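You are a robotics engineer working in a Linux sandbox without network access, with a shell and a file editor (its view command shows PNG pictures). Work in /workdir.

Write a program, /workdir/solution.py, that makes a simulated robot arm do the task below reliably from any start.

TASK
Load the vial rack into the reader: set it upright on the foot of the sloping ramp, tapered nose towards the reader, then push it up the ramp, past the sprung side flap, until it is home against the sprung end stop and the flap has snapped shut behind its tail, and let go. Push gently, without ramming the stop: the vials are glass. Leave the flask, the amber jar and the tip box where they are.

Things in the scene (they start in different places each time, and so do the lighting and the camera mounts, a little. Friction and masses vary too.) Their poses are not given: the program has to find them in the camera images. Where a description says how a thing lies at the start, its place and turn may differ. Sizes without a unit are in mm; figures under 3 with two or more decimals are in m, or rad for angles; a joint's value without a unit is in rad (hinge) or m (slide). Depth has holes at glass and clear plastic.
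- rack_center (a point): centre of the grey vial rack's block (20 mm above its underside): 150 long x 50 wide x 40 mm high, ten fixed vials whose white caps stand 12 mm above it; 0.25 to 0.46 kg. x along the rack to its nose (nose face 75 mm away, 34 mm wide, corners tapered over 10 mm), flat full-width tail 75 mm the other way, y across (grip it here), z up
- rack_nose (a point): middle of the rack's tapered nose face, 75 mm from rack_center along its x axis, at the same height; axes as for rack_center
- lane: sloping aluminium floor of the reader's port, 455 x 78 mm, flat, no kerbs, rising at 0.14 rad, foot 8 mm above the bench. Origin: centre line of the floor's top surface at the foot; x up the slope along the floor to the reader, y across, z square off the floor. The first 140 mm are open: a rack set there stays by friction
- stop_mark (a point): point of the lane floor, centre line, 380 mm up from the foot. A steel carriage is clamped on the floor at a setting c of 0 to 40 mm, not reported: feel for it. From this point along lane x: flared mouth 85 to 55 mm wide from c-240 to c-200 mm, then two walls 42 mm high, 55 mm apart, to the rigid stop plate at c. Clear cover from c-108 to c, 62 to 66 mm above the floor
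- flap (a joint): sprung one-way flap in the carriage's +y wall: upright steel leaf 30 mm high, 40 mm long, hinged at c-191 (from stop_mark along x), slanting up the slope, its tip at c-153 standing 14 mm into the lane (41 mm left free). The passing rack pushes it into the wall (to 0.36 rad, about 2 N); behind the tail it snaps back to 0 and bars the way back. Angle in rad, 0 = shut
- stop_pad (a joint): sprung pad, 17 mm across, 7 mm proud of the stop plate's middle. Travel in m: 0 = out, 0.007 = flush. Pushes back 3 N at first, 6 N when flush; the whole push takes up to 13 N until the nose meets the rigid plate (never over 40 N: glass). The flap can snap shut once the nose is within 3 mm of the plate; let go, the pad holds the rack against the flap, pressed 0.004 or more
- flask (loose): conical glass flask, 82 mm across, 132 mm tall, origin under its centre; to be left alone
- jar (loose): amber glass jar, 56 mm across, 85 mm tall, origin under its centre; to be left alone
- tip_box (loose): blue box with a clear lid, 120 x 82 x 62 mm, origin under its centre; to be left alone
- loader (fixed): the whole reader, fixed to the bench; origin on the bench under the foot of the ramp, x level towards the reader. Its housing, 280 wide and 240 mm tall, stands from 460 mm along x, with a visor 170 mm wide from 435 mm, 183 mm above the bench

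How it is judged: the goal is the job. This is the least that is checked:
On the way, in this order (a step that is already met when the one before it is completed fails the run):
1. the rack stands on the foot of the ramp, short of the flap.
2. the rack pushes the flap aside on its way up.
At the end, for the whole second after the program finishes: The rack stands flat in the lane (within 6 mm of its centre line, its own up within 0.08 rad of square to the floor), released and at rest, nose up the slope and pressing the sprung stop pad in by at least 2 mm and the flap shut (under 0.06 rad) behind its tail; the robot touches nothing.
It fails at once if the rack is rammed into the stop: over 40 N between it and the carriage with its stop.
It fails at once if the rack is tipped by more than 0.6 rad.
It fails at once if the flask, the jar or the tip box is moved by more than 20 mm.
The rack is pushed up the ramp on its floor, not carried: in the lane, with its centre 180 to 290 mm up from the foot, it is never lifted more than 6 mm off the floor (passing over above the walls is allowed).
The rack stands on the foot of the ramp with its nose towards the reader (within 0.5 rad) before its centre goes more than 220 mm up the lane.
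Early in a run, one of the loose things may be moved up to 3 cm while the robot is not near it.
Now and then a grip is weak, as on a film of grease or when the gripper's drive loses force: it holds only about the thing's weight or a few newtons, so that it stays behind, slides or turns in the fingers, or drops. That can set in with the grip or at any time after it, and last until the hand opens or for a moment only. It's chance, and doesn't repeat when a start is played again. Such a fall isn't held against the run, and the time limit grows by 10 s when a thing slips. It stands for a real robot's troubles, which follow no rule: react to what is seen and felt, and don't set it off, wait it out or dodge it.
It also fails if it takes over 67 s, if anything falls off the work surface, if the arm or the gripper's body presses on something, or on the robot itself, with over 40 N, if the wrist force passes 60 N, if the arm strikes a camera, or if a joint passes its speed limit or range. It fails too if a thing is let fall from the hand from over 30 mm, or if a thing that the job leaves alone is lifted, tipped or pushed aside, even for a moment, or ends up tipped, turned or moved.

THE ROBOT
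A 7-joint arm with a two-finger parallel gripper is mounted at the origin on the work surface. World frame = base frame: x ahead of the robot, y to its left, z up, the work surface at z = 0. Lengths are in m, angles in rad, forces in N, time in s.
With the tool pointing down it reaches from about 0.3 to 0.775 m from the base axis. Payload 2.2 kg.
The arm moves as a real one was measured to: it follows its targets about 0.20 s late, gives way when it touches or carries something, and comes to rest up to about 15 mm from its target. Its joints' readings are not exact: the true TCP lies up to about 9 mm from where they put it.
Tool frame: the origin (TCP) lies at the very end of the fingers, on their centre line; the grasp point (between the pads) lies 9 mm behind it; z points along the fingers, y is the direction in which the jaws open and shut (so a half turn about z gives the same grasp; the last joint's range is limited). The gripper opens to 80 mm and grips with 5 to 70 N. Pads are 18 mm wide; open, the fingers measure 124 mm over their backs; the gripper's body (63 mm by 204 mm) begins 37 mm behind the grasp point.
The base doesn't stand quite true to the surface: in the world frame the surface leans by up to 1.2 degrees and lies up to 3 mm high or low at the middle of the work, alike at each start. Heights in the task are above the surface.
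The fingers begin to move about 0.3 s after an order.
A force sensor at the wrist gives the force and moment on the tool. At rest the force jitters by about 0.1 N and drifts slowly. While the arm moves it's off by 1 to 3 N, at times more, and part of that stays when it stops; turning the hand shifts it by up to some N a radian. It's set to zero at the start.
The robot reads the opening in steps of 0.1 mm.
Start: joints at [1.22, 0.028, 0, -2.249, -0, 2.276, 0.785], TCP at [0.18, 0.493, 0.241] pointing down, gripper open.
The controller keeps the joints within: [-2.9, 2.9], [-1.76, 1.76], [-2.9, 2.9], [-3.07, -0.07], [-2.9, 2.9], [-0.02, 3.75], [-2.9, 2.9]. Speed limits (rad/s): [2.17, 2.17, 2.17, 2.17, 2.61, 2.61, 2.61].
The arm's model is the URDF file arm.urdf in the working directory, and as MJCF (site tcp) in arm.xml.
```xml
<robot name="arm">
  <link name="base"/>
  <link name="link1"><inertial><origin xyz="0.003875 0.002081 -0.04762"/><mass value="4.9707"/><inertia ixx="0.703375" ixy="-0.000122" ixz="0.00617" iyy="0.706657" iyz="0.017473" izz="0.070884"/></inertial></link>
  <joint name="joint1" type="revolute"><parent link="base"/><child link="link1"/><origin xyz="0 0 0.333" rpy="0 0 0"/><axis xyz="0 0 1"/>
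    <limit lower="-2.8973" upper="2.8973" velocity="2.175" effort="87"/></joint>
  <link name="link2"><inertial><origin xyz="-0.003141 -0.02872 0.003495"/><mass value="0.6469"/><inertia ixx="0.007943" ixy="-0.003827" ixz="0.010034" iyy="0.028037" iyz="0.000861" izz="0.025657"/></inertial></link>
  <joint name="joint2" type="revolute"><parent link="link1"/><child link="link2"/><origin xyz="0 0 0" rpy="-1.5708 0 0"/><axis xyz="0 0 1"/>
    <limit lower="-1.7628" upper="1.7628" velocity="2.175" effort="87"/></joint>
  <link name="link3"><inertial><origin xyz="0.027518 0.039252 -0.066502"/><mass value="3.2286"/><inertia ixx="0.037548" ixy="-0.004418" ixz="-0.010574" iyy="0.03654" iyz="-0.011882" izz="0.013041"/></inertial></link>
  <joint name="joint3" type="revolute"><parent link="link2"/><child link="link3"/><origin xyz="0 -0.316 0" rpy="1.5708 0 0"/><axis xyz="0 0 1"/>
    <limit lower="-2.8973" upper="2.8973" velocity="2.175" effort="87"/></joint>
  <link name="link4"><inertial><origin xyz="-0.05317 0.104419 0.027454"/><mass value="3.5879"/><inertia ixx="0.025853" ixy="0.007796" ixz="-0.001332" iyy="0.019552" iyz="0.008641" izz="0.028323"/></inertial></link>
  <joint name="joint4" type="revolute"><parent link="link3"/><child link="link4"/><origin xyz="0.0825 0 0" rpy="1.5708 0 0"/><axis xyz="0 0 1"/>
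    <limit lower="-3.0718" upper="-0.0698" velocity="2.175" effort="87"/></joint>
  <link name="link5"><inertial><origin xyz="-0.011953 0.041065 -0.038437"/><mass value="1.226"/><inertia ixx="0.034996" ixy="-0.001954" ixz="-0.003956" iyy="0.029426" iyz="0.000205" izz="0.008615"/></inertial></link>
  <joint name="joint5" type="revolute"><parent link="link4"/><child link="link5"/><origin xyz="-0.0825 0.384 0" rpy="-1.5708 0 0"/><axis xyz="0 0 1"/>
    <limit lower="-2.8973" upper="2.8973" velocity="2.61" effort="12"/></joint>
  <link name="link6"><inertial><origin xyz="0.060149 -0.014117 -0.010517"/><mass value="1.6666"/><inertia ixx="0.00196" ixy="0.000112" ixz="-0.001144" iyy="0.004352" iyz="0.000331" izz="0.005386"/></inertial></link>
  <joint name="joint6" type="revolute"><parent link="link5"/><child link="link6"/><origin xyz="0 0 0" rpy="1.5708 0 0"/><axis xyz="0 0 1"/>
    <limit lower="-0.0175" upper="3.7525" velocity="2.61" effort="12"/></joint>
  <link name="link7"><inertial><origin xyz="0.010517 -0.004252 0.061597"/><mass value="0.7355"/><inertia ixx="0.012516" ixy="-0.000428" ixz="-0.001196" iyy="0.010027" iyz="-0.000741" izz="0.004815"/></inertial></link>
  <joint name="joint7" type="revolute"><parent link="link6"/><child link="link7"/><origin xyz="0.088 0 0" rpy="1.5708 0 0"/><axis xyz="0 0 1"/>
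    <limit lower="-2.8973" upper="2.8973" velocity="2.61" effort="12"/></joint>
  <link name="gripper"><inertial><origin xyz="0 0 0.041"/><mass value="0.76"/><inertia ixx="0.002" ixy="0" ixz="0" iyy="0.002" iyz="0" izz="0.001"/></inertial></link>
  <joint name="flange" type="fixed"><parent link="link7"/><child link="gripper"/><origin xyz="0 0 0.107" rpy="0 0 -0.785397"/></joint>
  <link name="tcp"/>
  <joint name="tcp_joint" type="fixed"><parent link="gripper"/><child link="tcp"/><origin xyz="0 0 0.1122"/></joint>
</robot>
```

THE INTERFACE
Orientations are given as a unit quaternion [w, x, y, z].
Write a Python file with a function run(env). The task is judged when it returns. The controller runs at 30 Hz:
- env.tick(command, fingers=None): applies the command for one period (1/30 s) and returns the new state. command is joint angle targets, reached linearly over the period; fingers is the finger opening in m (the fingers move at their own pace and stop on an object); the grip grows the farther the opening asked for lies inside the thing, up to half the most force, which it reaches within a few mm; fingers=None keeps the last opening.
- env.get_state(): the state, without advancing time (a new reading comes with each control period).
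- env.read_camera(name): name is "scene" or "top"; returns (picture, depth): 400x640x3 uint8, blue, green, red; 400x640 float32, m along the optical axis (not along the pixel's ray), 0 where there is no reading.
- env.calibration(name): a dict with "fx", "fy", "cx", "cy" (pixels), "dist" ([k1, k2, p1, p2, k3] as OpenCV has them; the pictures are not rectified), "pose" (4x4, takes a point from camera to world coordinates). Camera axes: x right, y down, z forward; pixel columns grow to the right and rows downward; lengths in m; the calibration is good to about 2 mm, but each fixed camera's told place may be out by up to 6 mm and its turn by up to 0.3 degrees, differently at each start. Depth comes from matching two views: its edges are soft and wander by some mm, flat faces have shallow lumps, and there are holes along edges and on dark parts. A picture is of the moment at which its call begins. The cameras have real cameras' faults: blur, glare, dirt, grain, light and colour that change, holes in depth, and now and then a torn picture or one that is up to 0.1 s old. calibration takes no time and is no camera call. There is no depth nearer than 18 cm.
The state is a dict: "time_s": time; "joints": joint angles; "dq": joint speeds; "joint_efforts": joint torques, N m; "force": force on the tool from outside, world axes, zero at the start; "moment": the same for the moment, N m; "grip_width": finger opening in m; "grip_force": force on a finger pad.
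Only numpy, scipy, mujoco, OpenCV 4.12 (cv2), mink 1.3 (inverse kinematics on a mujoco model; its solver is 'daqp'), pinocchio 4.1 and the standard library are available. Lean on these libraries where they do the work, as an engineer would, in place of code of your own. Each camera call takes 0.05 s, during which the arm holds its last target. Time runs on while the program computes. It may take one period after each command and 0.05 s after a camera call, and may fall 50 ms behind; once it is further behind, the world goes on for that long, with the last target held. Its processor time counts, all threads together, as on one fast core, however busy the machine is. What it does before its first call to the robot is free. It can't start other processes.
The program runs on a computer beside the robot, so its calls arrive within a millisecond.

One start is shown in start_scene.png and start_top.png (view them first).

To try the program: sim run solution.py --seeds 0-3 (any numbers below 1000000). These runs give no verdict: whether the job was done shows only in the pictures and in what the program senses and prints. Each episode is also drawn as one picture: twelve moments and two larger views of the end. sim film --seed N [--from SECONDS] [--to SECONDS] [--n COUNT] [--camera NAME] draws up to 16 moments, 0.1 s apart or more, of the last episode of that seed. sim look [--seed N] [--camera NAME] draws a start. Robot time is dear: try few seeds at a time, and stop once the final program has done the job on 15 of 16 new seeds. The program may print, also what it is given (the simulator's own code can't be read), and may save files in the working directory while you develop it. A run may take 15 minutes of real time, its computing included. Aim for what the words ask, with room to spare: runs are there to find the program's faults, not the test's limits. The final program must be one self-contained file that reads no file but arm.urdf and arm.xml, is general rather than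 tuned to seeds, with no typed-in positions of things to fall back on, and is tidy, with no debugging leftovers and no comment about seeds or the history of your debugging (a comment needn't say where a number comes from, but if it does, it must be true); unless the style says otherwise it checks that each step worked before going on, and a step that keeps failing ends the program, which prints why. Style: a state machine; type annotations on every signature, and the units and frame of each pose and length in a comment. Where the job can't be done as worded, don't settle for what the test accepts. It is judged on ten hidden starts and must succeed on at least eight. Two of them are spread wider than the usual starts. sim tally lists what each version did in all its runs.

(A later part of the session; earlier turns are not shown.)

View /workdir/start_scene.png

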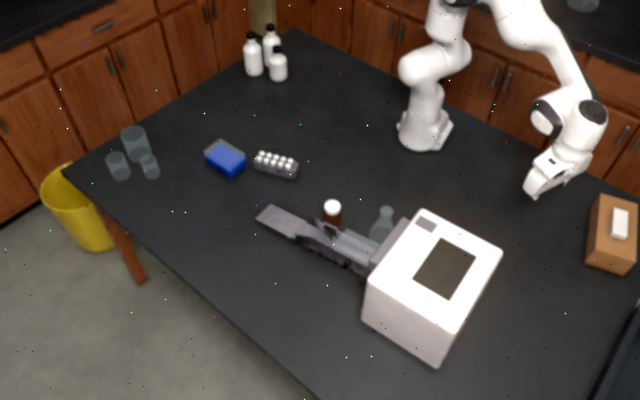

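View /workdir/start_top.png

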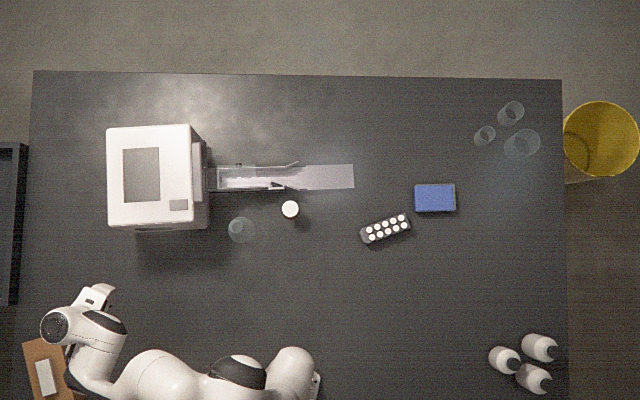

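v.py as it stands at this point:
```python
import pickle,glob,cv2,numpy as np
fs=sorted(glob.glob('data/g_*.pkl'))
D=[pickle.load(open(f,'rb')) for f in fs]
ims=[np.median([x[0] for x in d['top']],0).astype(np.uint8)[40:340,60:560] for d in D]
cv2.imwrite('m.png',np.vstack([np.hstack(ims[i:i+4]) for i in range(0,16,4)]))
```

```bash
cd /workdir; cat > solution.py <<'E'
"""Load the vial rack into the reader: set it on the ramp's foot and push it home.

Lengths are in m, angles in rad, forces in N and times in s unless a comment says otherwise.
A pose is a 4x4 matrix that takes points from a thing's own frame to the frame named beside it.

Frames:
  world  the robot's base, as the joint readings and the camera calibrations give it
  bench  the world tilted and shifted so that the bench, as one camera sees it, is z = 0
         (the top camera's, where no camera is named)
  lane   origin on the floor's centre line at the foot, x up the slope, z square off the floor
  rack   origin at the middle of the rack's underside, x to the nose, z up
  hand   origin at the TCP, y along the jaws' travel, z from the finger tips up to the wrist
"""
from __future__ import annotations

import enum
import itertools
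import math
from collections import deque
from dataclasses import dataclass
from typing import Any, Callable, Iterable, Sequence

import cv2
import mink
import mujoco
import numpy as np
from scipy.ndimage import map_coordinates
from scipy.optimize import least_squares
from scipy.spatial.transform import Rotation
from scipy.special import expit

Array = np.ndarray
Span = tuple[float, float]
Window = tuple[slice, slice]
inv = np.linalg.inv

# The loader. Lengths along lane x, for a carriage setting of 0.
SLOPE = 0.14
FOOT_HEIGHT = 0.008            # floor above the bench at the foot
MOUTH_X = 0.140                # where the flared mouth begins
WALLS_X = 0.180                # where the parallel walls begin
PLATE_X = 0.380                # rigid stop plate
COVER_X = 0.3275               # middle of the clear cover as the camera sees it
COVER_HEIGHT = 0.064           # above the floor
MAX_SETTING = 0.040
HOUSING_X = 0.565              # middle of the top of housing and visor, level from the foot
HOUSING_HEIGHT = 0.240         # above the bench

# The rack, in the rack frame.
RACK_LENGTH = 0.150
RACK_WIDTH = 0.050
CAP_HEIGHT = 0.052
CAPS_X = -0.006                # middle of the grid of caps
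CAP_GRID = np.array([(0.026 * i, y) for i in range(-2, 3) for y in (-0.012, 0.012)])

# The hand.
OPEN, GRIP, SHUT = 0.080, 0.038, 0.0   # finger openings
FINGER_HALF_WIDTH = 0.009      # along hand x
SENSOR_HEIGHT = 0.219          # origin of the wrist moment, along hand z

# Free space for the TCP, world frame.
LOOKOUT = (0.28, 0.36, 0.29)   # the arm hides nothing of the work from here
GATE = (0.38, 0.0, 0.29)       # between lookout and work, clear of housing and base
HOVER_HEIGHT = 0.17            # above the bench, over every loose thing

TICK = 1 / 30
TOUCH_FORCE = 4.0
BUMP_FORCE = 14.0              # ends a move that should meet nothing
HOME_FORCE = 17.0              # more than pad, flap and friction together
MAX_GRIPS, MAX_PUSHES, MAX_SETBACKS = 5, 3, 6


class Setback(Exception):
    """A step did not work; the job backs away and looks again."""


class GiveUp(Exception):
    """The job cannot go on."""


# ---------------------------------------------------------------- geometry

def pose(xyz: Sequence[float] = (0, 0, 0), yaw: float = 0.0, pitch: float = 0.0,
         roll: float = 0.0) -> Array:
    """Pose from a position (m) and z-y-x Euler angles (rad)."""
    result = np.eye(4)
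    result[:3, :3] = Rotation.from_euler("ZYX", [yaw, pitch, roll]).as_matrix()
    result[:3, 3] = xyz
    return result


def apply(transform: Array, points: Array) -> Array:
    """Take points (..., 3; m) through a pose."""
    return np.asarray(points) @ transform[:3, :3].T + transform[:3, 3]


def heading(transform: Array) -> float:
    """Direction of a pose's x axis in its parent's x-y plane, rad."""
    return math.atan2(transform[1, 0], transform[0, 0])


def raised(transform: Array, height: float) -> Array:
    """The pose moved to z = height (m) in its parent frame."""
    return pose((0, 0, height - transform[2, 3])) @ transform


def to_vector(transform: Array, near_yaw: float) -> Array:
    """Pose as [x, y, z (m), yaw, tilt about x, tilt about y (rad)], yaw within pi of near_yaw."""
    axis = np.cross([0, 0, 1], transform[:3, 2])
    tilt = axis / np.sinc(math.acos(min(1.0, transform[2, 2])) / math.pi)
    yaw = heading(Rotation.from_rotvec(-tilt).as_matrix() @ transform[:3, :3])
    return np.r_[transform[:3, 3], near_yaw + math.remainder(yaw - near_yaw, math.tau), tilt[:2]]


def from_vector(vector: Array) -> Array:
    """Inverse of to_vector."""
    result = pose(vector[:3], vector[3])
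    result[:3, :3] = Rotation.from_rotvec([*vector[4:], 0]).as_matrix() @ result[:3, :3]
    return result


def between(corners: Sequence[Array], count: int) -> list[Array]:
    """Poses along the straight legs between corner poses, count per leg, in the corners' frame."""
    vectors = [to_vector(corners[0], 0.0)]
    for corner in corners[1:]:
        vectors.append(to_vector(corner, vectors[-1][3]))
    return [from_vector(v) for a, b in zip(vectors, vectors[1:]) for v in np.linspace(a, b, count)]


# ---------------------------------------------------------------- solid models (MJCF, sizes in mm)

def box(x: Span, y: Span, z: Span) -> str:
    """A box spanning these ranges (mm) of its parent frame."""
    low, high = np.array([x, y, z]).T / 1000
    return '<geom type="box" pos="%f %f %f" size="%f %f %f"/>' % (*(low + high) / 2, *abs(high - low) / 2)


def cylinder(x: float, y: float, radius: float, z: Span) -> str:
    """An upright cylinder (mm) in its parent frame."""
    numbers = np.array([x, y, (z[0] + z[1]) / 2, radius, (z[1] - z[0]) / 2]) / 1000
    return '<geom type="cylinder" pos="%f %f %f" size="%f %f"/>' % tuple(numbers)


def placed(transform: Array, geoms: str) -> str:
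    """Geoms moved to a pose (m) in the parent frame."""
    quat = Rotation.from_matrix(transform[:3, :3]).as_quat(scalar_first=True)
    return '<frame pos="%f %f %f" quat="%f %f %f %f">%s</frame>' % (*transform[:3, 3], *quat, geoms)


def build(geoms: str) -> tuple[mujoco.MjModel, mujoco.MjData]:
    """Compile MJCF world-body content."""
    model = mujoco.MjModel.from_xml_string(f"<mujoco><worldbody>{geoms}</worldbody></mujoco>")
    data = mujoco.MjData(model)
    mujoco.mj_kinematics(model, data)
    return model, data


RACK_GEOMS = (box((-75, 65), (-25, 25), (0, 40)) + box((65, 75), (-21, 21), (0, 40))
              + "".join(cylinder(x, y, 10, (40, 52)) for x, y in 1000 * (CAP_GRID + (CAPS_X, 0))))
RACK_HULL = box((-75, 75), (-25, 25), (0, 52))
HAND_BODY = box((-32, 32), (-102, 102), (46, 115)) + cylinder(0, 0, 50, (115, 260))
OPEN_FINGERS = "".join(box((-10, 10), (40 * s, 53 * s), (0, 20)) + box((-10, 10), (40 * s, 62 * s), (20, 46))
                       for s in (1, -1))
CARRIAGE = box((380, 410), (-33, 33), (0, 58)) + "".join(
    box((180, 380), (27.5 * s, 33 * s), (0, 42))
    + placed(pose((0.160, 0.0375 * s, 0), -0.36 * s), box((-22, 22), (-2.5, 2.5), (0, 42)))
    for s in (1, -1))
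SPARE = 10  # mm added round the things that are left alone, for the cameras' and the arm's errors
TIP_BOX_HEIGHT, JAR_HEIGHT = 0.062, 0.085  # above the bench
JAR = cylinder(0, 0, 28 + SPARE, (0, 85))
FLASK = "".join(cylinder(0, 0, radius + SPARE, (0, top))
                for radius, top in ((41, 35), (34, 65), (26, 95), (20, 132)))


class Shape:
    """Solid geoms that camera rays can be cast at."""

    def __init__(self, geoms: str) -> None:
        self.model, self.data = build(geoms)

    def depth(self, place: Array, view: View, window: Window) -> Array:
        """Depth (m, inf where missed) that the view would read of the shape at place (bench)."""
        to_shape = inv(place)
        rays = view.rays[window] @ to_shape[:3, :3].T
        count = rays.size // 3
        hit, distance = np.empty(count, np.int32), np.empty(count)
        mujoco.mj_multiRay(self.model, self.data, apply(to_shape, view.origin), rays.ravel(),
                           None, True, -1, hit, distance, None, count, 10.0)
        return np.where(hit >= 0, distance, np.inf).reshape(rays.shape[:2])


def clearance(obstacles: str, moving: str, places: Iterable[Array]) -> float:
    """Least gap (m, at most 0.05) between obstacles and moving geoms at any of places (bench)."""
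    model, data = build(f'{obstacles}<body mocap="true">{moving}</body>')
    pairs = list(itertools.product(*(np.flatnonzero(model.geom_bodyid == body) for body in (0, 1))))
    gap = 0.05
    for place in places:
        data.mocap_pos[0] = place[:3, 3]
        mujoco.mju_mat2Quat(data.mocap_quat[0], place[:3, :3].ravel())
        mujoco.mj_kinematics(model, data)
        gap = min([gap] + [mujoco.mj_geomDistance(model, data, a, b, 0.05, None) for a, b in pairs])
    return gap


RACK_SHAPE = Shape(RACK_GEOMS)


# ---------------------------------------------------------------- cameras

class Camera:
    """One fixed camera, with the bench plane that it sees."""

    def __init__(self, env: Any, name: str) -> None:
        self.env, self.name = env, name
        cal = env.calibration(name)
        self.matrix = np.array([[cal["fx"], 0, cal["cx"]], [0, cal["fy"], cal["cy"]], [0, 0, 1]])
        self.distortion = np.asarray(cal["dist"], float)
        self.pose = np.asarray(cal["pose"])  # world
        pixels = np.dstack(np.meshgrid(np.arange(640.0), np.arange(400.0))).reshape(-1, 1, 2)
        flat = cv2.undistortPoints(pixels, self.matrix, self.distortion).reshape(400, 640, 2)
        self.rays = np.dstack([flat, np.ones((400, 640))])  # camera frame, per m of depth
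        self.bench: Array | None = None  # world; found in the first view

    def look(self, frames: int = 5) -> View:
        """The median of several frames, which rids them of grain, dropouts and torn pictures."""
        pictures, depths = zip(*(self.env.read_camera(self.name) for _ in range(frames)))
        grey = np.sort([cv2.cvtColor(p, cv2.COLOR_BGR2GRAY) for p in pictures], axis=0)[frames // 2]
        depths = np.sort(depths, axis=0)
        missing = (depths == 0).sum(0)
        depth = np.take_along_axis(depths, ((missing + frames - 1) // 2)[None], 0)[0]
        depth[missing > frames // 2] = np.nan
        if self.bench is None:
            self.bench = self.fit_bench(depth)
        return View(self, grey, depth)

    def fit_bench(self, depth: Array) -> Array:
        """Pose of the bench plane (world) from a depth picture (m)."""
        points = apply(self.pose, (self.rays * depth[..., None])[::2, ::2].reshape(-1, 3))
        points = points[in_reach(points) & (abs(points[:, 2]) < 0.04)]
        design = np.c_[points[:, :2], np.ones(len(points))]
        keep = np.ones(len(points), bool)
        for tolerance in (0.015, 0.008, 0.006, 0.006):
            plane = np.linalg.lstsq(design[keep], points[keep, 2], rcond=None)[0]
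            keep = abs(design @ plane - points[:, 2]) < tolerance
        return pose((0, 0, plane[2]), pitch=-plane[0], roll=plane[1])


class View:
    """What a camera saw at one time. Poses and points (m) are in that camera's bench frame."""

    def __init__(self, camera: Camera, grey: Array, depth: Array) -> None:
        self.camera = camera
        self.grey = grey.astype(np.float32)
        self.depth = depth  # m, nan in holes
        self.pose = inv(camera.bench) @ camera.pose
        self.origin = self.pose[:3, 3]
        self.rays = camera.rays @ self.pose[:3, :3].T
        self.points = self.origin + self.rays * depth[..., None]
        self.height = self.points[..., 2]
        self.holes = opened(np.isnan(depth), 7)  # glass and clear plastic

    def project(self, points: Array) -> Array:
        """Pixels (n, 2) of points (n, 3)."""
        return cv2.projectPoints(apply(inv(self.pose), points), np.zeros(3), np.zeros(3),
                                 self.camera.matrix, self.camera.distortion)[0][:, 0]

    def window(self, place: Array, x: Span, y: Span, z: Span) -> Window:
        """The part of the picture that holds a box with these ranges (m) in the frame place."""
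        pixels = self.project(apply(place, np.array(list(itertools.product(x, y, z)), float)))
        (left, top), (right, bottom) = np.clip([pixels.min(0), pixels.max(0)], 0, (640, 400)).astype(int)
        return np.s_[top:bottom, left:right]

    def on_plane(self, pixels: Array, place: Array) -> Array:
        """Where the rays of the masked pixels meet z = 0 of the frame place: (n, 2) m in that frame."""
        origin, rays = apply(inv(place), self.origin), self.rays[pixels] @ place[:3, :3]
        return (origin - rays * (origin[2] / rays[:, 2:]))[:, :2]


def in_reach(points: Array) -> Array:
    """Which points (..., 3; m, world or bench) lie in the working area in front of the robot."""
    radius = np.hypot(points[..., 0], points[..., 1])
    return (points[..., 0] > 0.12) & (radius > 0.22) & (radius < 0.9)


def opened(mask: Array, size: int) -> Array:
    """The mask without the parts narrower than size pixels."""
    return cv2.morphologyEx(mask.astype(np.uint8), cv2.MORPH_OPEN, np.ones((size, size), np.uint8)) > 0


def blobs(mask: Array, least: int) -> list[Array]:
    """Masks of the connected parts of at least this many pixels, largest first."""
    _, labels, stats, _ = cv2.connectedComponentsWithStats(mask.astype(np.uint8))
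    areas = stats[1:, cv2.CC_STAT_AREA]
    return [labels == i + 1 for i in np.argsort(-areas) if areas[i] >= least]


def minimise(residual: Callable[[Array], Array], steps: Sequence[float], **options: Any) -> Array:
    """Least squares from zero, with finite differences of the given sizes, wide enough for pixels."""
    def jacobian(x: Array) -> Array:
        return np.stack([(residual(x + d) - residual(x - d)) / (2 * d.sum()) for d in np.diag(steps)], 1)

    return least_squares(residual, np.zeros(len(steps)), jacobian, x_scale=steps, max_nfev=15,
                         ftol=1e-3, **options).x


class Pattern:
    """A flat bright-on-dark pattern. It places edges more exactly than depth does."""

    def __init__(self, x: Span, y: Span, z: float, inside: Callable[[Array], Array]) -> None:
        """Spans and height in m, own frame; inside gives how far (m) points lie in the bright part."""
        grid = np.array(list(itertools.product(np.arange(*x, 0.002), np.arange(*y, 0.002))))
        margin = inside(grid)
        near_edge = margin < 0.012
        self.points = np.c_[grid, np.full(len(grid), z)][near_edge]
        expected = expit(margin[near_edge] / 0.0012)
        self.expected = (expected - expected.mean()) / expected.std()

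    def sample(self, view: View, place: Array) -> Array:
        """Grey levels at the pattern's points, for the pattern at place (bench)."""
        return map_coordinates(view.grey, view.project(apply(place, self.points)).T[::-1], order=1)

    def mismatch(self, view: View, place: Array) -> Array:
        """Normalised difference between picture and pattern at place (bench)."""
        seen = self.sample(view, place)
        return (seen - seen.mean()) / (seen.std() + 1e-3) - self.expected

    def score(self, view: View, place: Array) -> float:
        """Correlation (1 = perfect) of picture and pattern at place (bench)."""
        seen = self.sample(view, place)
        return float(np.mean((seen - seen.mean()) * self.expected) / (seen.std() + 1e-3))

    def align(self, view: View, guesses: Iterable[Array]) -> tuple[Array, float]:
        """Slide and turn the best guess (bench) in its plane to fit; the pose (bench) and its score."""
        start = max(guesses, key=lambda guess: self.score(view, guess))

        def moved(shift: Array) -> Array:
            return start @ pose((shift[0], shift[1], 0), shift[2])

        best = moved(minimise(lambda shift: self.mismatch(view, moved(shift)), (5e-4, 5e-4, 0.008)))
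        return best, self.score(view, best)


def around(place: Array, xs: Iterable[float], ys: Iterable[float]) -> list[Array]:
    """The pose shifted by every pair of xs and ys (m) in its own frame."""
    return [place @ pose((x, y, 0)) for x, y in itertools.product(xs, ys)]


# The open end of the floor in the lane frame, and the caps about the middle of their grid.
FLOOR = Pattern((-0.012, 0.125), (-0.050, 0.051), 0.0,
                lambda p: np.minimum(p[:, 0], 0.039 - abs(p[:, 1])))
CAPS = Pattern((-0.066, 0.067), (-0.024, 0.025), CAP_HEIGHT,
               lambda p: 0.0095 - np.linalg.norm(p[:, None] - CAP_GRID, axis=2).min(1))
GOOD_MATCH = 0.5  # pattern score


# ---------------------------------------------------------------- finding things

class Loader:
    """The reader with its ramp and carriage."""

    def __init__(self, lane: Array, setting: float) -> None:
        self.lane = lane        # bench
        self.setting = setting  # m along lane x, as seen; the stop itself is found by feel
        level = pose((*lane[:2, 3], 0), heading(lane))
        self.geoms = (  # bench
            placed(lane, box((0, 455), (-39, 39), (-70, 0)) + placed(pose((setting, 0, 0)), CARRIAGE))
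            + placed(level, box((460, 700), (-140, 140), (0, 240)) + box((435, 460), (-85, 85), (183, 232))))
        self.shape = Shape(self.geoms)

    def covers(self, point: Array) -> bool:
        """Whether a point (m, bench) lies over the ramp or the housing."""
        x, y, _ = apply(inv(self.lane), point)
        return (0 < x < 0.74 and abs(y) < 0.05) or (0.43 < x < 0.74 and abs(y) < 0.15)

    def background(self, view: View, window: Window) -> Array:
        """Depth (m) that the view would read of the bare bench and loader."""
        return np.minimum(-view.origin[2] / view.rays[window][..., 2], self.shape.depth(np.eye(4), view, window))


def cover_points(view: View, lane: Array) -> Array:
    """Points (n, 2; m, lane) of the depth hole made by the clear cover, for a lane pose (bench)."""
    points = view.on_plane(view.holes, lane @ pose((0, 0, COVER_HEIGHT)))
    return points[(abs(points[:, 1]) < 0.044) & (abs(points[:, 0] - COVER_X - MAX_SETTING / 2) < 0.09)]


def find_loader(view: View) -> Loader:
    """Place the loader by its housing, then exactly by the floor's edges and the cover."""
    tops = blobs(opened(abs(view.height - HOUSING_HEIGHT) < 0.015, 5), 3000)
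    if not tops:
        raise Setback("the reader's housing was not seen")
    centre, _, degrees = cv2.minAreaRect(view.points[tops[0]][:, :2].astype(np.float32))
    lane = max((pose((*centre, 0), math.radians(degrees + turn)) @ pose((-HOUSING_X, 0, FOOT_HEIGHT), pitch=-SLOPE)
                for turn in (0, 90, 180, 270)), key=lambda guess: len(cover_points(view, guess)))
    if len(cover_points(view, lane)) < 400:
        raise Setback("the carriage's cover was not seen")
    exact, score = FLOOR.align(view, around(lane, np.linspace(-0.012, 0.012, 5), np.linspace(-0.024, 0.024, 9)))
    if score > GOOD_MATCH:
        lane = exact
    x, y = cover_points(view, lane).mean(0)
    pivot = pose((MOUTH_X / 3, 0, 0))  # the middle of the floor's fitted edges
    lane = lane @ pivot @ pose(yaw=y / (x - MOUTH_X / 3)) @ inv(pivot)
    return Loader(lane, float(np.clip(x - COVER_X, 0, MAX_SETTING)))


def rack_mismatch(view: View, loader: Loader, near: Array) -> Callable[[Array], Array]:
    """A function giving modelled less seen depth (m) for rack poses (bench) close to near (bench)."""
    window = view.window(near, (-0.1, 0.1), (-0.05, 0.05), (0, CAP_HEIGHT))
    background, seen = loader.background(view, window), view.depth[window]

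    def mismatch(rack: Array) -> Array:
        modelled = np.minimum(background, RACK_SHAPE.depth(rack, view, window))
        return (cv2.GaussianBlur(modelled, (0, 0), 1.3) - seen)[np.isfinite(seen)]

    return mismatch


def rack_from_blob(view: View, loader: Loader, blob: Array) -> Array | None:
    """Rough pose (bench, nose either way) of a raised blob, if it has the rack's size."""
    outline = view.points[blob][:, :2]
    spread, axes = np.linalg.eigh(np.cov(outline.T))
    width, length = np.sqrt(12 * spread)
    inner = view.points[cv2.erode(blob.astype(np.uint8), np.ones((5, 5), np.uint8)) > 0]
    if abs(length - RACK_LENGTH) > 0.025 or abs(width - RACK_WIDTH) > 0.018 or len(inner) < 100:
        return None
    flat = pose((*outline.mean(0), 0), math.atan2(axes[1, 1], axes[0, 1]))
    top = apply(inv(flat), inner)
    rise_x, rise_y, height = np.linalg.lstsq(np.c_[top[:, :2], np.ones(len(top))], top[:, 2], rcond=None)[0]
    mean_top = 0.046  # m, caps and block together, above the underside
    rack = flat @ pose((0, 0, height), 0, -math.atan(rise_x), math.atan(rise_y)) @ pose((0, 0, -mean_top))
    for support in (np.eye(4), loader.lane):
        local = inv(support) @ rack
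        if abs(local[2, 3]) < 0.006 and abs(local[2, 0]) < 0.06 and abs(local[2, 1]) < 0.16:
            x, y, _ = apply(local, (0, 0, mean_top))
            return support @ pose((x, y, 0), heading(local))
    return rack


def find_rack(view: View, loader: Loader) -> Array:
    """Pose of the rack (bench): on the bench, on or against the ramp, or in the carriage."""
    above = (view.height > 0.02) & (view.height < 0.125) & in_reach(view.points)
    window = view.window(loader.lane, (0, 0.47), (-0.07, 0.07), (-0.06, 0.07))
    above[window] &= loader.background(view, window) - view.depth[window] > 0.024
    for blob in blobs(opened(above, 5), 400):
        rough = rack_from_blob(view, loader, blob)
        if rough is None:
            continue
        caps, score = CAPS.align(view, around(rough, np.linspace(-0.009, 0.009, 7), (-0.003, 0, 0.003)))
        if score > GOOD_MATCH:
            both_ways = [caps @ pose(yaw=turn) @ pose((-CAPS_X, 0, 0)) for turn in (0, math.pi)]
        elif np.median(CAPS.sample(view, rough)) > 240:  # washed out by glare
            both_ways = [rough, rough @ pose(yaw=math.pi)]
        else:
            continue
        mismatch = rack_mismatch(view, loader, rough)
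        return min(both_ways, key=lambda rack: np.log1p((mismatch(rack) / 0.005) ** 2).sum())
    # Under the cover there is no depth, but the caps show through it.
    caps, score = CAPS.align(view, around(loader.lane, np.arange(0.12, 0.31 + loader.setting, 0.003), (0,)))
    if score < GOOD_MATCH:
        raise Setback("the rack was not seen standing upright")
    return caps @ pose((-CAPS_X, 0, 0))


def find_bystanders(view: View, loader: Loader) -> str:
    """Geoms (bench) round the jar, by its lid, and round the tip box and flask, by their depth holes."""
    geoms = ""
    for lid in blobs(opened((abs(view.height - JAR_HEIGHT) < 0.012) & in_reach(view.points), 9), 100):
        centre = view.points[lid].mean(0)
        if not loader.covers(centre):
            geoms += placed(pose((*centre[:2], 0)), JAR)
    holes = view.holes.copy()
    x, y = view.on_plane(holes, loader.lane @ pose((0, 0, COVER_HEIGHT))).T
    holes[view.holes] = (x < WALLS_X) | (abs(y) > 0.041)
    for hole in blobs(holes, 250):
        outline = view.on_plane(hole, pose((0, 0, TIP_BOX_HEIGHT))).astype(np.float32)
        centre, size, degrees = cv2.minAreaRect(outline)
        if not in_reach(np.array(centre)):
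            continue
        if max(size) > 0.105 and cv2.contourArea(cv2.convexHull(outline)) > 0.88 * size[0] * size[1]:
            x, y = 500 * np.array(size) + SPARE
            geoms += placed(pose((*centre, 0), math.radians(degrees)), box((-x, x), (-y, y), (0, 62)))
        else:
            inside = cv2.distanceTransform(hole.astype(np.uint8), cv2.DIST_L2, 5)
            centre = view.on_plane(inside > 0.85 * inside.max(), pose((0, 0, 0.01))).mean(0)
            geoms += placed(pose((*centre, 0)), FLASK)
    return geoms


def something_moved(before: View, after: View) -> bool:
    """Whether two views from one camera differ anywhere low on the bench that the arm hides in neither."""
    tall = (before.height > 0.14) | (after.height > 0.14)
    hidden = cv2.dilate(tall.astype(np.uint8), np.ones((21, 21), np.uint8)) > 0
    on_bench = in_reach(before.origin - before.rays * (before.origin[2] / before.rays[..., 2:]))
    beyond = cv2.dilate((before.height < -0.03).astype(np.uint8), np.ones((21, 21), np.uint8)) > 0
    step = abs(cv2.blur(np.nan_to_num(after.depth - before.depth), (3, 3))) > 0.014
    changed = opened(step | (before.holes != after.holes), 2) & on_bench & ~hidden & ~beyond
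    return bool(blobs(changed, 25))


# ---------------------------------------------------------------- the arm

class Arm:
    """Straight-line moves of the hand, with a joint servo against the arm's softness and friction.

    Poses are of the hand in the world frame; vectors are the same in the form of to_vector.
    """

    GAIN, INTEGRAL_GAIN, DAMPING = 1.0, 4.0, 0.06  # 1, 1/s, s
    MAX_INTEGRAL = 0.1                             # rad
    LEAD = 3                                       # ticks of the arm's lag made up by feed-forward
    LAG = 4                                        # ticks by which the readings then trail the reference
    JOINT_SPEED = 1.7                              # rad/s, cap on the reference
    HAND_TO_TOOL = pose(roll=math.pi)

    def __init__(self, env: Any) -> None:
        self.env = env
        self.state = env.get_state()
        self.model = mujoco.MjModel.from_xml_path("arm.xml")
        self.reading = mink.Configuration(self.model)
        self.solver = mink.Configuration(self.model)
        self.reach = mink.FrameTask("tcp", "site", 1.0, 1.0, lm_damping=1e-3)
        self.elbow_up = mink.PostureTask(self.model, np.array([1, 1, 30, 1, 1, 1, 1]) * 1e-3)
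        self.elbow_up.set_target(np.array(self.state["joints"]))
        self.fingers = OPEN  # m, opening asked for
        self.relax()

    def relax(self) -> None:
        """Make the present posture the reference, which ends any pressing."""
        joints = np.array(self.state["joints"])
        self.solver.update(joints)
        self.history = deque([joints] * (self.LAG + 2), maxlen=self.LAG + 2)
        self.integral = np.zeros(7)
        self.command = joints
        self.vector = self.as_vector(self.hand())

    def hand(self) -> Array:
        """The hand's pose by the joint readings."""
        self.reading.update(np.array(self.state["joints"]))
        return self.reading.get_transform_frame_to_world("tcp", "site").as_matrix() @ self.HAND_TO_TOOL

    @staticmethod
    def neutral_yaw(hand: Array) -> float:
        """The hand's yaw (rad) that puts the last joint at mid range, at this pose's place."""
        return math.atan2(hand[1, 3], hand[0, 3]) + math.pi / 4

    @classmethod
    def as_vector(cls, hand: Array) -> Array:
        """The pose as a vector whose yaw the last joint can reach."""
        return to_vector(hand, cls.neutral_yaw(hand))

    @classmethod
    def wrist_turn(cls, hand: Array) -> float:
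        """About how far (rad) the last joint is from mid range at this pose."""
        return abs(cls.as_vector(hand)[3] - cls.neutral_yaw(hand))

    def force(self) -> Array:
        """Force on the tool, N, world axes."""
        return np.array(self.state["force"])

    def step(self, vector: Array) -> None:
        """One control period with this reference."""
        self.vector = vector
        self.reach.set_target(mink.SE3.from_matrix(from_vector(vector) @ self.HAND_TO_TOOL))
        for _ in range(2):
            self.solver.integrate_inplace(mink.solve_ik(self.solver, [self.reach, self.elbow_up], 1.0, "daqp"), 1.0)
        advance = self.solver.q - self.history[-1]
        advance /= max(1.0, abs(advance).max() / (self.JOINT_SPEED * TICK))
        self.history.append(self.history[-1] + advance)
        error = self.history[1] - self.state["joints"]
        speed_error = (self.history[1] - self.history[0]) / TICK - self.state["dq"]
        self.integral = np.clip(self.integral + self.INTEGRAL_GAIN * TICK * error,
                                -self.MAX_INTEGRAL, self.MAX_INTEGRAL)
        command = (self.history[-1] + self.LEAD * advance + self.GAIN * error + self.integral
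                   + self.DAMPING * speed_error)
        self.command = np.clip(command, self.model.jnt_range[:, 0] + 0.03, self.model.jnt_range[:, 1] - 0.03)
        self.state = self.env.tick(self.command, self.fingers)

    def pause(self, seconds: float) -> Array:
        """Keep the last joint command for a while; the mean force (N, world axes) over that time."""
        forces = []
        for _ in range(round(seconds / TICK)):
            self.state = self.env.tick(self.command, self.fingers)
            forces.append(self.force())
        return np.mean(forces, axis=0)

    def settle(self, tolerance: float = 0.002, seconds: float = 0.8) -> None:
        """Servo until the hand rests within tolerance (m) of the reference, or the time is up."""
        for _ in range(round(seconds / TICK)):
            self.step(self.vector)
            if (np.linalg.norm(self.hand()[:3, 3] - self.vector[:3]) < tolerance
                    and abs(np.array(self.state["dq"])).max() < 0.03):
                return

    def set_fingers(self, opening: float) -> None:
        """Move the fingers (m) and wait until they arrive or stop on something."""
        self.fingers = opening
        widths: deque[float] = deque(maxlen=4)
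        for tick in range(round(2.0 / TICK)):
            self.step(self.vector)
            widths.append(self.state["grip_width"])
            if abs(widths[-1] - opening) < 0.002 or (tick * TICK > 0.55 and np.ptp(widths) < 3e-4):
                return

    def move(self, corners: Sequence[Array], speed: float, overlap: float = 0.25,
             limit: float = BUMP_FORCE, watch: Callable[[], None] | None = None) -> None:
        """Go through the corner poses at up to speed (m/s), each leg overlapping the last by some s.

        A change of force beyond limit (N) is a setback; watch is called at every tick.
        """
        vectors = np.array([self.vector] + [self.as_vector(corner) for corner in corners])
        legs = np.diff(vectors, axis=0)
        swing = np.diff(np.arctan2(vectors[:, 1], vectors[:, 0]))
        durations = 1.875 * np.max([np.linalg.norm(legs[:, :3], axis=1) / speed, abs(swing) / 1.2,
                                    abs(swing - legs[:, 3]) / 1.5, abs(legs[:, 4:]).max(1) / 0.6,
                                    np.full(len(legs), 0.3)], axis=0)
        ends = np.cumsum(durations) - overlap * np.arange(len(legs))
        start_force = self.force()
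        for time in np.arange(TICK, ends.max() + TICK, TICK):
            phase = np.clip(1 - (ends - time) / durations, 0, 1)
            self.step(vectors[0] + (phase ** 3 * (10 - 15 * phase + 6 * phase ** 2)) @ legs)
            if np.linalg.norm(self.force() - start_force) > limit:
                self.relax()
                raise Setback("the hand met something on its way")
            if watch:
                watch()

    def follow(self, path: Iterable[Array], stop: Callable[[Array], bool], rest_force: Array) -> bool:
        """Take one pose per tick until stop(force less rest_force; N, world axes) holds; whether it did."""
        for hand in path:
            self.step(self.as_vector(hand))
            if stop(self.force() - rest_force):
                return True
        return False

    def feel(self, direction: Array, distance: float, speed: float, force: float) -> Array | None:
        """Creep (m, m/s) along a unit direction (world) until force (N) resists; the pose there or None."""
        rest_force = self.pause(0.15)
        start = from_vector(self.vector)
        path = (pose(direction * travel) @ start for travel in np.arange(0, distance, speed * TICK))
        if not self.follow(path, lambda felt: -felt @ direction > force, rest_force):
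            return None
        self.relax()
        return self.hand()


# ---------------------------------------------------------------- planning

@dataclass
class Transfer:
    """How the rack gets to the foot of the ramp."""
    grip: Array        # hand in the rack frame
    route: list[Array]  # rack in the bench frame, from lifted to just over its place on the floor


def first_clear(options: Iterable[Any], gap: Callable[[Any], float], wanted: float, what: str) -> Any:
    """The first option whose gap (m) reaches wanted (m), or else the one with the widest gap."""
    tried = []
    for option in options:
        tried.append((gap(option), option))
        if tried[-1][0] >= wanted:
            return option
    widest, option = max(tried, key=lambda entry: entry[0])
    if widest < -SPARE / 1000:
        raise GiveUp(f"there is no room to {what}")
    return option


def plan_transfer(rack: Array, loader: Loader, bystanders: str) -> Transfer:
    """Choose a grip, a place on the ramp and the lowest free route for the rack (bench)."""
    foot = loader.lane @ pose((RACK_LENGTH / 2, 0, 0))
    turn = min((0.0, math.pi), key=lambda yaw: max(Arm.wrist_turn(at @ pose(yaw=yaw)) for at in (rack, foot)))

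    def grip_gap(option: tuple[float, float, float]) -> float:
        along, place_x, height = option
        grip = pose((along, 0, height), turn)
        hands = [rack @ grip, loader.lane @ pose((place_x, 0, 0)) @ grip]
        return min(clearance(bystanders, HAND_BODY + OPEN_FINGERS, hands),
                   clearance(loader.geoms, HAND_BODY + OPEN_FINGERS, hands[:1]) + 0.003)

    # Along rack x from over the centre of mass, rack centre along lane x, TCP along rack z; all m.
    options = itertools.product((-0.003, 0.015, -0.020, 0.030, -0.035),
                                (0.078, 0.078 + loader.setting / 2, 0.066), (0.019, 0.024, 0.028))
    along, place_x, height = first_clear(options, grip_gap, 0.006, "grip the rack")
    grip = pose((along, 0, height), turn)
    over_place = loader.lane @ pose((place_x, 0, 0.016))

    def route(option: tuple[float, tuple[float, float]]) -> list[Array]:
        lift, (x, y) = option
        lift = max(lift, rack[2, 3] + 0.02)
        return [raised(rack, lift), raised(over_place @ pose((x, y, 0)), lift), over_place]

    def route_gap(corners: list[Array]) -> float:
        places = between(corners[:2], 25) + between(corners[1:], 5)
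        return min(clearance(bystanders + loader.geoms, RACK_HULL, places),
                   clearance(bystanders, placed(grip, HAND_BODY), places[:25]))

    # Height of the underside above the bench, and the point of entry (x, y; lane) from the place; all m.
    options = itertools.product((0.040, 0.060, 0.085, 0.110, 0.155),
                                ((0, 0), (-0.035, 0), (-0.07, 0), (-0.11, 0.03)))
    return Transfer(grip, first_clear(map(route, options), route_gap, 0.012, "carry the rack"))


def push_path(rack: Array, loader: Loader, roll: float, turn: float) -> list[Array]:
    """Hand poses (lane), one per tick, that push the rack (lane) with shut fingers to beyond the stop.

    The hand leans back so that the finger tips bear low on the tail, and keeps to the side away
    from the flap. It is rolled (rad) about lane x and turned (rad) about its own axis.
    """
    tail_x, tail_y, _ = apply(rack, (-RACK_LENGTH / 2, 0, 0))
    nose_to_tcp = RACK_LENGTH + FINGER_HALF_WIDTH - loader.setting
    entering, home = WALLS_X - nose_to_tcp, PLATE_X - nose_to_tcp
    guided = (entering, entering + 0.07)
    lane_y = -0.004 + 0.015 * roll
    x, speed, path = tail_x - FINGER_HALF_WIDTH - 0.022, 0.0, []
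    while x < home + 0.025:
        y, z, pitch = (np.interp(x, guided, ends) for ends in ((tail_y, lane_y), (0.026, 0.022), (SLOPE, -0.08)))
        path.append(pose((x, y, z), 0, pitch, roll) @ pose(yaw=turn))
        speed = min(speed + 0.004, np.interp(x, (home - 0.035, home - 0.018), (0.045, 0.015)))  # m/s
        x += speed * TICK
    return path


def plan_push(rack: Array, loader: Loader, bystanders: str) -> list[Array]:
    """The push path (lane) for the rack (lane), rolled no more than the things beside the lane require."""
    turn = min((0.0, math.pi), key=lambda yaw: Arm.wrist_turn(loader.lane @ pose(yaw=yaw)))
    paths = (push_path(rack, loader, roll, turn) for roll in (0, 0.1, -0.1, 0.2, -0.2, 0.3, -0.3))
    return first_clear(paths, lambda path: clearance(bystanders, HAND_BODY, (loader.lane @ p for p in path[::4])),
                       0.008, "push the rack")


# ---------------------------------------------------------------- the job

class State(enum.Enum):
    SURVEY = enum.auto()
    APPROACH = enum.auto()
    GRASP = enum.auto()
    CARRY = enum.auto()
    SET_DOWN = enum.auto()
    PUSH = enum.auto()
    CHECK_FLAP = enum.auto()
    LET_GO = enum.auto()
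    WITHDRAW = enum.auto()
    DONE = enum.auto()


class Job:
    """The state machine. Each state's method does one step, checks it and returns the next state."""

    loader: Loader
    bystanders: str    # geoms, bench
    rack: Array        # bench
    to_world: Array    # the bench frame in the world frame, corrected as the job learns the arm's errors
    views: list[View]  # of the last survey
    transfer: Transfer
    at_stop: Array     # hand, world, with the nose on the plate

    def __init__(self, env: Any) -> None:
        self.arm = Arm(env)
        self.top, self.scene = Camera(env, "top"), Camera(env, "scene")
        self.located = False                   # the loader has been found
        self.released_at: Array | None = None  # hand, world, where it last set the rack on the ramp
        self.lane_calibrated = False           # the arm's error across the lane is known
        self.latched = False                   # the flap has been felt to hold the rack
        self.held_width = 0.0                  # m, opening at the start of the grip
        self.grips = self.pushes = self.setbacks = 0

    def run(self) -> None:
        """Step through the states until the job is done."""
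        steps = {State.SURVEY: self.survey, State.APPROACH: self.approach, State.GRASP: self.grasp,
                 State.CARRY: self.carry, State.SET_DOWN: self.set_down, State.PUSH: self.push,
                 State.CHECK_FLAP: self.check_flap, State.LET_GO: self.let_go, State.WITHDRAW: self.withdraw}
        state = State.SURVEY
        while state is not State.DONE:
            try:
                state = steps[state]()
            except Setback as setback:
                print(f"{self.arm.state['time_s']:.1f} s, {state.name}: {setback}")
                self.setbacks += 1
                if self.setbacks > MAX_SETBACKS:
                    raise GiveUp(f"{state.name} keeps failing: {setback}") from setback
                state = State.SURVEY if state is State.SURVEY else State.LET_GO

    def lane(self) -> Array:
        """The lane frame in the world frame."""
        return self.to_world @ self.loader.lane

    def up(self) -> Array:
        """The bench's unit normal, world."""
        return self.to_world[:3, 2]

    def hover(self, hand: Array) -> Array:
        """The pose (world) at hovering height over a hand pose (world)."""
        return self.to_world @ raised(inv(self.to_world) @ hand, HOVER_HEIGHT)

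    def fly_to(self, hand: Array, *further: Array) -> None:
        """From the lookout to hovering over a hand pose (world), and on through further poses (world)."""
        yaw = self.arm.vector[3]
        gate = pose(GATE, (yaw + Arm.as_vector(hand)[3]) / 2)
        self.arm.move([gate, self.hover(hand), *further], 0.6, overlap=0.55)

    def locate(self, top: View, scene: View) -> None:
        """Find the loader, and tie the bench frame to the world by the mean of both cameras."""
        self.loader = find_loader(top)
        rack = find_rack(top, self.loader)
        mismatch = rack_mismatch(scene, self.loader, rack)
        shift = minimise(lambda xy: mismatch(pose((*xy, 0)) @ rack), (0.002, 0.002), loss="soft_l1", f_scale=0.005)
        if np.linalg.norm(shift) > 0.03:
            shift = np.zeros(2)
        benches = [to_vector(camera.bench, 0.0) for camera in (self.top, self.scene)]
        self.to_world = from_vector(np.mean(benches, axis=0)) @ pose((*shift / 2, 0))
        self.located = True

    def survey(self) -> State:
        """Look at everything, and decide from where the rack is what is left to do."""
        self.views = [self.top.look(), self.scene.look(3)]
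        if not self.located:
            self.locate(*self.views)
        self.bystanders = find_bystanders(self.views[0], self.loader)
        self.rack = find_rack(self.views[0], self.loader)
        rack = inv(self.loader.lane) @ self.rack
        x, y, z = rack[:3, 3]
        standing = x > 0.04 and abs(y) < 0.03 and abs(z) < 0.003 and rack[2, 2] > 0.999
        if standing and self.released_at is not None:
            # The jaws had the rack centred, so its offset from them is the arm's error across the lane.
            hand = inv(self.lane()) @ self.released_at
            error = hand[1, 3] - (rack @ self.transfer.grip)[1, 3]
            if abs(error) < 0.025 and abs(heading(rack)) < 0.07:
                self.to_world = pose(self.lane()[:3, 1] * error) @ self.to_world
                self.lane_calibrated = True
        self.released_at = None
        if self.latched and abs(x + RACK_LENGTH / 2 - PLATE_X - self.loader.setting) < 0.012:
            return State.DONE
        self.latched = False
        past_gripping = abs(y) < 0.02 and x > MOUTH_X + self.loader.setting - 0.02
        lined_up = standing and abs(y) < 0.012 and abs(heading(rack)) < 0.1 and self.lane_calibrated
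        if lined_up or (past_gripping and self.lane_calibrated):
            return State.PUSH
        return State.APPROACH

    def approach(self) -> State:
        """Hover over the rack, make sure nothing has moved, and take the caps' height by touch."""
        self.transfer = plan_transfer(self.rack, self.loader, self.bystanders)
        on_caps = self.to_world @ self.rack @ pose((CAPS_X, 0, CAP_HEIGHT), heading(self.transfer.grip))
        self.arm.fingers = SHUT
        self.fly_to(on_caps)
        self.arm.settle(0.005)
        if something_moved(self.views[1], self.scene.look(3)) or something_moved(self.views[0], self.top.look(3)):
            raise Setback("something on the bench has moved")
        self.arm.move([on_caps @ pose((0, 0, 0.016))], 0.25)
        self.arm.settle(0.003)
        touch = self.arm.feel(-on_caps[:3, 2], 0.032, 0.02, TOUCH_FORCE - 1)
        if touch is None:
            raise Setback("the rack's caps were not felt")
        self.to_world = pose(self.up() * (inv(on_caps) @ touch)[2, 3]) @ self.to_world
        return State.GRASP

    def grasp(self) -> State:
        """Straddle the rack, stepping aside if a finger lands on it, and close the fingers."""
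        self.grips += 1
        if self.grips > MAX_GRIPS:
            raise GiveUp("the rack keeps missing its place on the ramp")
        hand = self.to_world @ self.rack @ self.transfer.grip
        clear = pose((0, 0, CAP_HEIGHT + 0.008 - self.transfer.grip[2, 3]))
        aside = 0.0  # m along hand y
        for attempt in range(3):
            self.arm.fingers = OPEN
            self.arm.move([hand @ pose((0, aside, 0)) @ clear], 0.1)
            self.arm.set_fingers(OPEN)
            rest_moment, rest_force = np.array(self.arm.state["moment"]), self.arm.force()
            try:
                self.arm.move([hand @ pose((0, aside, 0))], 0.06, limit=TOUCH_FORCE + 3)
                break
            except Setback:
                moment = (self.arm.state["moment"] - rest_moment
                          + np.cross(hand[:3, 2] * SENSOR_HEIGHT, self.arm.force() - rest_force))
                aside = -aside if attempt else math.copysign(0.011, moment @ hand[:3, 0])
                self.arm.move([self.arm.hand() @ pose((0, 0, 0.015))], 0.1)
        else:
            raise Setback("the fingers did not get past the rack's top")
        self.to_world = pose(hand[:3, 1] * aside) @ self.to_world
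        self.arm.settle(0.0015, 0.4)
        self.arm.set_fingers(GRIP)
        self.held_width = self.arm.state["grip_width"]
        if abs(self.held_width - RACK_WIDTH) > 0.004:
            raise Setback(f"the fingers closed to {1000 * self.held_width:.1f} mm, not on the rack's sides")
        return State.CARRY

    def check_grip(self) -> None:
        """A setback if the fingers have closed in, as they do when the block slides out of them."""
        if self.arm.state["grip_width"] < self.held_width - 0.0025:
            self.arm.relax()
            raise Setback("the rack slipped out of the grip")

    def carry(self) -> State:
        """Lift the rack, check that it came along, and bring it low over the bench to the ramp."""
        lifted, *onwards = (self.to_world @ rack @ self.transfer.grip for rack in self.transfer.route)
        self.arm.move([lifted], 0.12, watch=self.check_grip)
        self.arm.move(onwards, 0.25, watch=self.check_grip)
        self.arm.settle(0.0015)
        self.check_grip()
        return State.SET_DOWN

    def set_down(self) -> State:
        """Lower the rack until the floor carries it, and open the fingers."""
        lane = self.lane()
        touch = self.arm.feel(-lane[:3, 2], 0.032, 0.02, TOUCH_FORCE + 1)
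        if touch is None:
            raise Setback("the ramp was not felt under the rack")
        self.arm.pause(0.1)
        self.check_grip()
        self.released_at = self.arm.hand()
        height_error = (inv(lane) @ touch)[2, 3] - self.transfer.grip[2, 3]
        if abs(height_error) < 0.005:  # any more means that the rack shifted in the fingers
            self.to_world = pose(self.up() * height_error) @ self.to_world
        self.arm.set_fingers(OPEN)
        return State.WITHDRAW

    def push(self) -> State:
        """Push the tail up the lane with shut fingers until the nose is felt on the stop plate."""
        self.pushes += 1
        if self.pushes > MAX_PUSHES:
            raise GiveUp("the rack does not stay home behind the flap")
        lane = self.lane()
        path = [lane @ hand for hand in plan_push(inv(self.loader.lane) @ self.rack, self.loader, self.bystanders)]
        self.arm.fingers = SHUT
        self.fly_to(path[0])
        self.arm.move([pose(self.up() * 0.04) @ path[0]], 0.25)
        self.arm.settle()
        self.arm.move([path[0]], 0.08, limit=TOUCH_FORCE + 3)
        self.arm.settle()

        def resisted(felt: Array) -> bool:
            along, across, up = felt @ lane[:3, :3]
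            return -along > HOME_FORCE or math.hypot(across, up) > BUMP_FORCE

        stopped = self.arm.follow(path, resisted, self.arm.pause(0.15))
        self.arm.pause(0.3)
        self.at_stop = self.arm.hand()
        self.arm.relax()
        short = PLATE_X + self.loader.setting - RACK_LENGTH - FINGER_HALF_WIDTH - (inv(lane) @ self.at_stop)[0, 3]
        if not stopped or short > 0.025:
            self.back_off(0.010)
            raise Setback(f"the push jammed {1000 * short:.0f} mm short" if stopped else "the stop was not felt")
        return State.CHECK_FLAP

    def back_off(self, distance: float) -> None:
        """Take the fingers down the lane to this distance (m) from where the push ended."""
        self.arm.move([pose(-distance * self.lane()[:3, 0]) @ self.at_stop], 0.04, limit=2 * HOME_FORCE)
        self.arm.settle()

    def check_flap(self) -> State:
        """Let the rack go and feel for it: a shut flap lets it back 3 mm, an open one 7 mm or more."""
        along = self.lane()[:3, 0]
        self.back_off(0.011)
        touch = self.arm.feel(along, 0.016, 0.012, TOUCH_FORCE - 1)
        recoil = math.inf if touch is None else (self.at_stop - touch)[:3, 3] @ along
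        self.back_off(0.011)
        self.latched = recoil < 0.005
        if not self.latched:
            raise Setback(f"the rack came back {1000 * recoil:.1f} mm, so the flap is not shut")
        return State.WITHDRAW

    def let_go(self) -> State:
        """After a setback, put down whatever is still between the fingers, and open them."""
        if self.arm.fingers == GRIP:
            self.arm.pause(0.3)
            if self.arm.state["grip_width"] > GRIP + 0.002:
                height = (inv(self.to_world) @ self.arm.hand())[2, 3]
                self.arm.feel(-self.up(), height - 0.01, 0.03, TOUCH_FORCE + 1)
            self.arm.set_fingers(OPEN)
        return State.WITHDRAW

    def withdraw(self) -> State:
        """Rise clear of everything and go to the lookout."""
        hand = from_vector(self.arm.vector)
        yaw = Arm.neutral_yaw(pose(LOOKOUT))
        self.arm.move([self.hover(hand @ pose((0, 0, 0.05)))], 0.25, limit=2 * BUMP_FORCE)
        yaw = np.clip(self.arm.vector[3], yaw - 1.5, yaw + 1.5)
        self.arm.move([pose(GATE, (yaw + self.arm.vector[3]) / 2), pose(LOOKOUT, yaw)], 0.6, overlap=0.55)
        self.arm.settle(0.02)
        return State.SURVEY


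def run(env: Any) -> None:
    """Do the job, or print why it could not be done."""
    cv2.setNumThreads(1)
    try:
        Job(env).run()
        print("The rack is home with the flap shut behind it.")
    except GiveUp as reason:
        print(f"Stopped: {reason}")
E
cat > off.py <<'E'
import pickle,glob,time,numpy as np,sys
import solution as S
np.set_printoptions(precision=1,suppress=True,linewidth=200)
class Env:
    def __init__(s,d):s.d=d;s.i=0
    def calibration(s,n):return s.d[n+'_cal']
    def get_state(s):return s.d['state']
    def read_camera(s,n):s.i+=1;return s.d[n][s.i%6]
if __name__=='__main__':
  for f in sorted(glob.glob('data/g_*.pkl')):
    t=time.process_time();j=S.Job(Env(pickle.load(open(f,'rb'))));st=j.survey();t1=time.process_time()
    tr=S.plan_transfer(j.rack,j.loader,j.bystanders);t2=time.process_time();L=S.inv(j.loader.lane)
    p=S.plan_push(S.pose((.078,0,0)),j.loader,j.bystanders)
    print(f'{t1-t:.2f} {t2-t1:.2f} {time.process_time()-t2:.2f} c {j.loader.setting*1e3:.0f} rack',j.rack[:3,3]*1e3,round(S.heading(j.rack),2),'shift',j.to_world[:2,3]*1e3,'n',j.bystanders.count('<frame'),j.bystanders.count('box'),'grip',tr.grip[:3,3]*1e3,round(S.heading(tr.grip)),'lift',tr.route[0][2,3].round(3),(L@tr.route[1])[:2,3]*1e3,(L@tr.route[2])[0,3].round(3),'roll',p[0][2,1].round(2),S.something_moved(j.views[0],j.top.look(3)))
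E
OMP_NUM_THREADS=1 python off.py
```

```text
0.47 0.05 0.02 c 13 rack [ 387.5 -285.1    1.3] 1.34 shift [ 6.8 -1.3] n 3 1 grip [-3.  0. 19.] 0 lift 0.06 [-26.3  29.9] 0.078 roll 0.0 False
0.33 0.04 0.01 c 34 rack [ 387.4 -289.9    1.7] 1.37 shift [1.5 2.7] n 3 1 grip [-3.  0. 19.] 0 lift 0.085 [85.  -0.1] 0.078 roll 0.0 False
0.31 0.08 0.01 c 3 rack [ 429.7 -312.3    0. ] 1.59 shift [2.7 1.7] n 3 1 grip [-3.  0. 19.] 0 lift 0.04 [78.7 -0. ] 0.078 roll 0.0 False
0.33 0.01 0.01 c 2 rack [ 421.6 -194.8    0. ] 1.12 shift [ 2.  -2.4] n 3 1 grip [-3.  0. 19.] 0 lift 0.04 [44.4  0. ] 0.078 roll 0.0 False
0.30 0.04 0.01 c 24 rack [ 464.4 -349.     0. ] 1.58 shift [-4.1 -0.9] n 3 1 grip [-3.  0. 24.] 0 lift 0.085 [85. -0.] 0.078 roll 0.0 False
0.29 0.01 0.01 c 26 rack [ 479.5 -219.1    0. ] 1.97 shift [-1.  -2.3] n 3 1 grip [-3.  0. 19.] 0 lift 0.04 [78.8  0. ] 0.078 roll 0.0 False
0.32 0.04 0.01 c 39 rack [ 454.2 -247.4    0. ] 1.61 shift [ 3.  -0.3] n 3 1 grip [-3.  0. 19.] 0 lift 0.085 [85.  0.] 0.078 roll 0.0 False
0.30 0.04 0.01 c 36 rack [ 326.5 -402.5    0. ] 0.7 shift [ 5.2 -0.3] n 3 1 grip [-3.  0. 19.] 0 lift 0.085 [85.  0.] 0.078 roll 0.0 False
0.31 0.01 0.01 c 29 rack [ 500.9 -131.2    0. ] 1.42 shift [-3.6  0.3] n 3 1 grip [-3.  0. 19.] 0 lift 0.04 [78.7 -0. ] 0.078 roll 0.0 False
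0.31 0.12 0.02 c 12 rack [ 432.3 -426.9    0. ] 1.9 shift [-4.8  2.6] n 3 1 grip [-20.   0.  28.] 0 lift 0.11 [19.9 -0.1] 0.078 roll 0.1 False
0.31 0.06 0.06 c 21 rack [ 380.6 -337.4    0. ] 1.39 shift [3.6 1.6] n 3 1 grip [-3.  0. 19.] 0 lift 0.085 [50.7 -0.1] 0.078 roll 0.2 False
0.41 0.04 0.01 c 5 rack [ 418.  -383.9    0. ] 2.19 shift [ 3.9 -5.1] n 3 1 grip [-3.  0. 24.] 3 lift 0.085 [85. -0.] 0.078 roll 0.0 False
0.46 0.05 0.03 c 16 rack [ 461.1 -270.     0. ] 1.9 shift [ 1. -4.] n 3 1 grip [-3.  0. 19.] 0 lift 0.06 [12.9 -0. ] 0.078 roll 0.1 False
0.46 0.15 0.07 c 4 rack [ 468.3 -242.5    0. ] 2.13 shift [-4.5 -3.7] n 3 1 grip [30.  0. 28.] 0 lift 0.06 [12.9 -0.1] 0.078 roll 0.2 False
0.44 0.02 0.02 c 27 rack [ 451.  -212.6    0. ] 1.88 shift [0.2 0.9] n 3 1 grip [-3.  0. 19.] 0 lift 0.04 [44.4 -0. ] 0.078 roll 0.0 False
0.42 0.03 0.02 c 26 rack [ 477.4 -185.3    0. ] 1.92 shift [-1.3  1.5] n 3 1 grip [-3.  0. 19.] 0 lift 0.04 [-29.1  30. ] 0.078 roll 0.0 False
```

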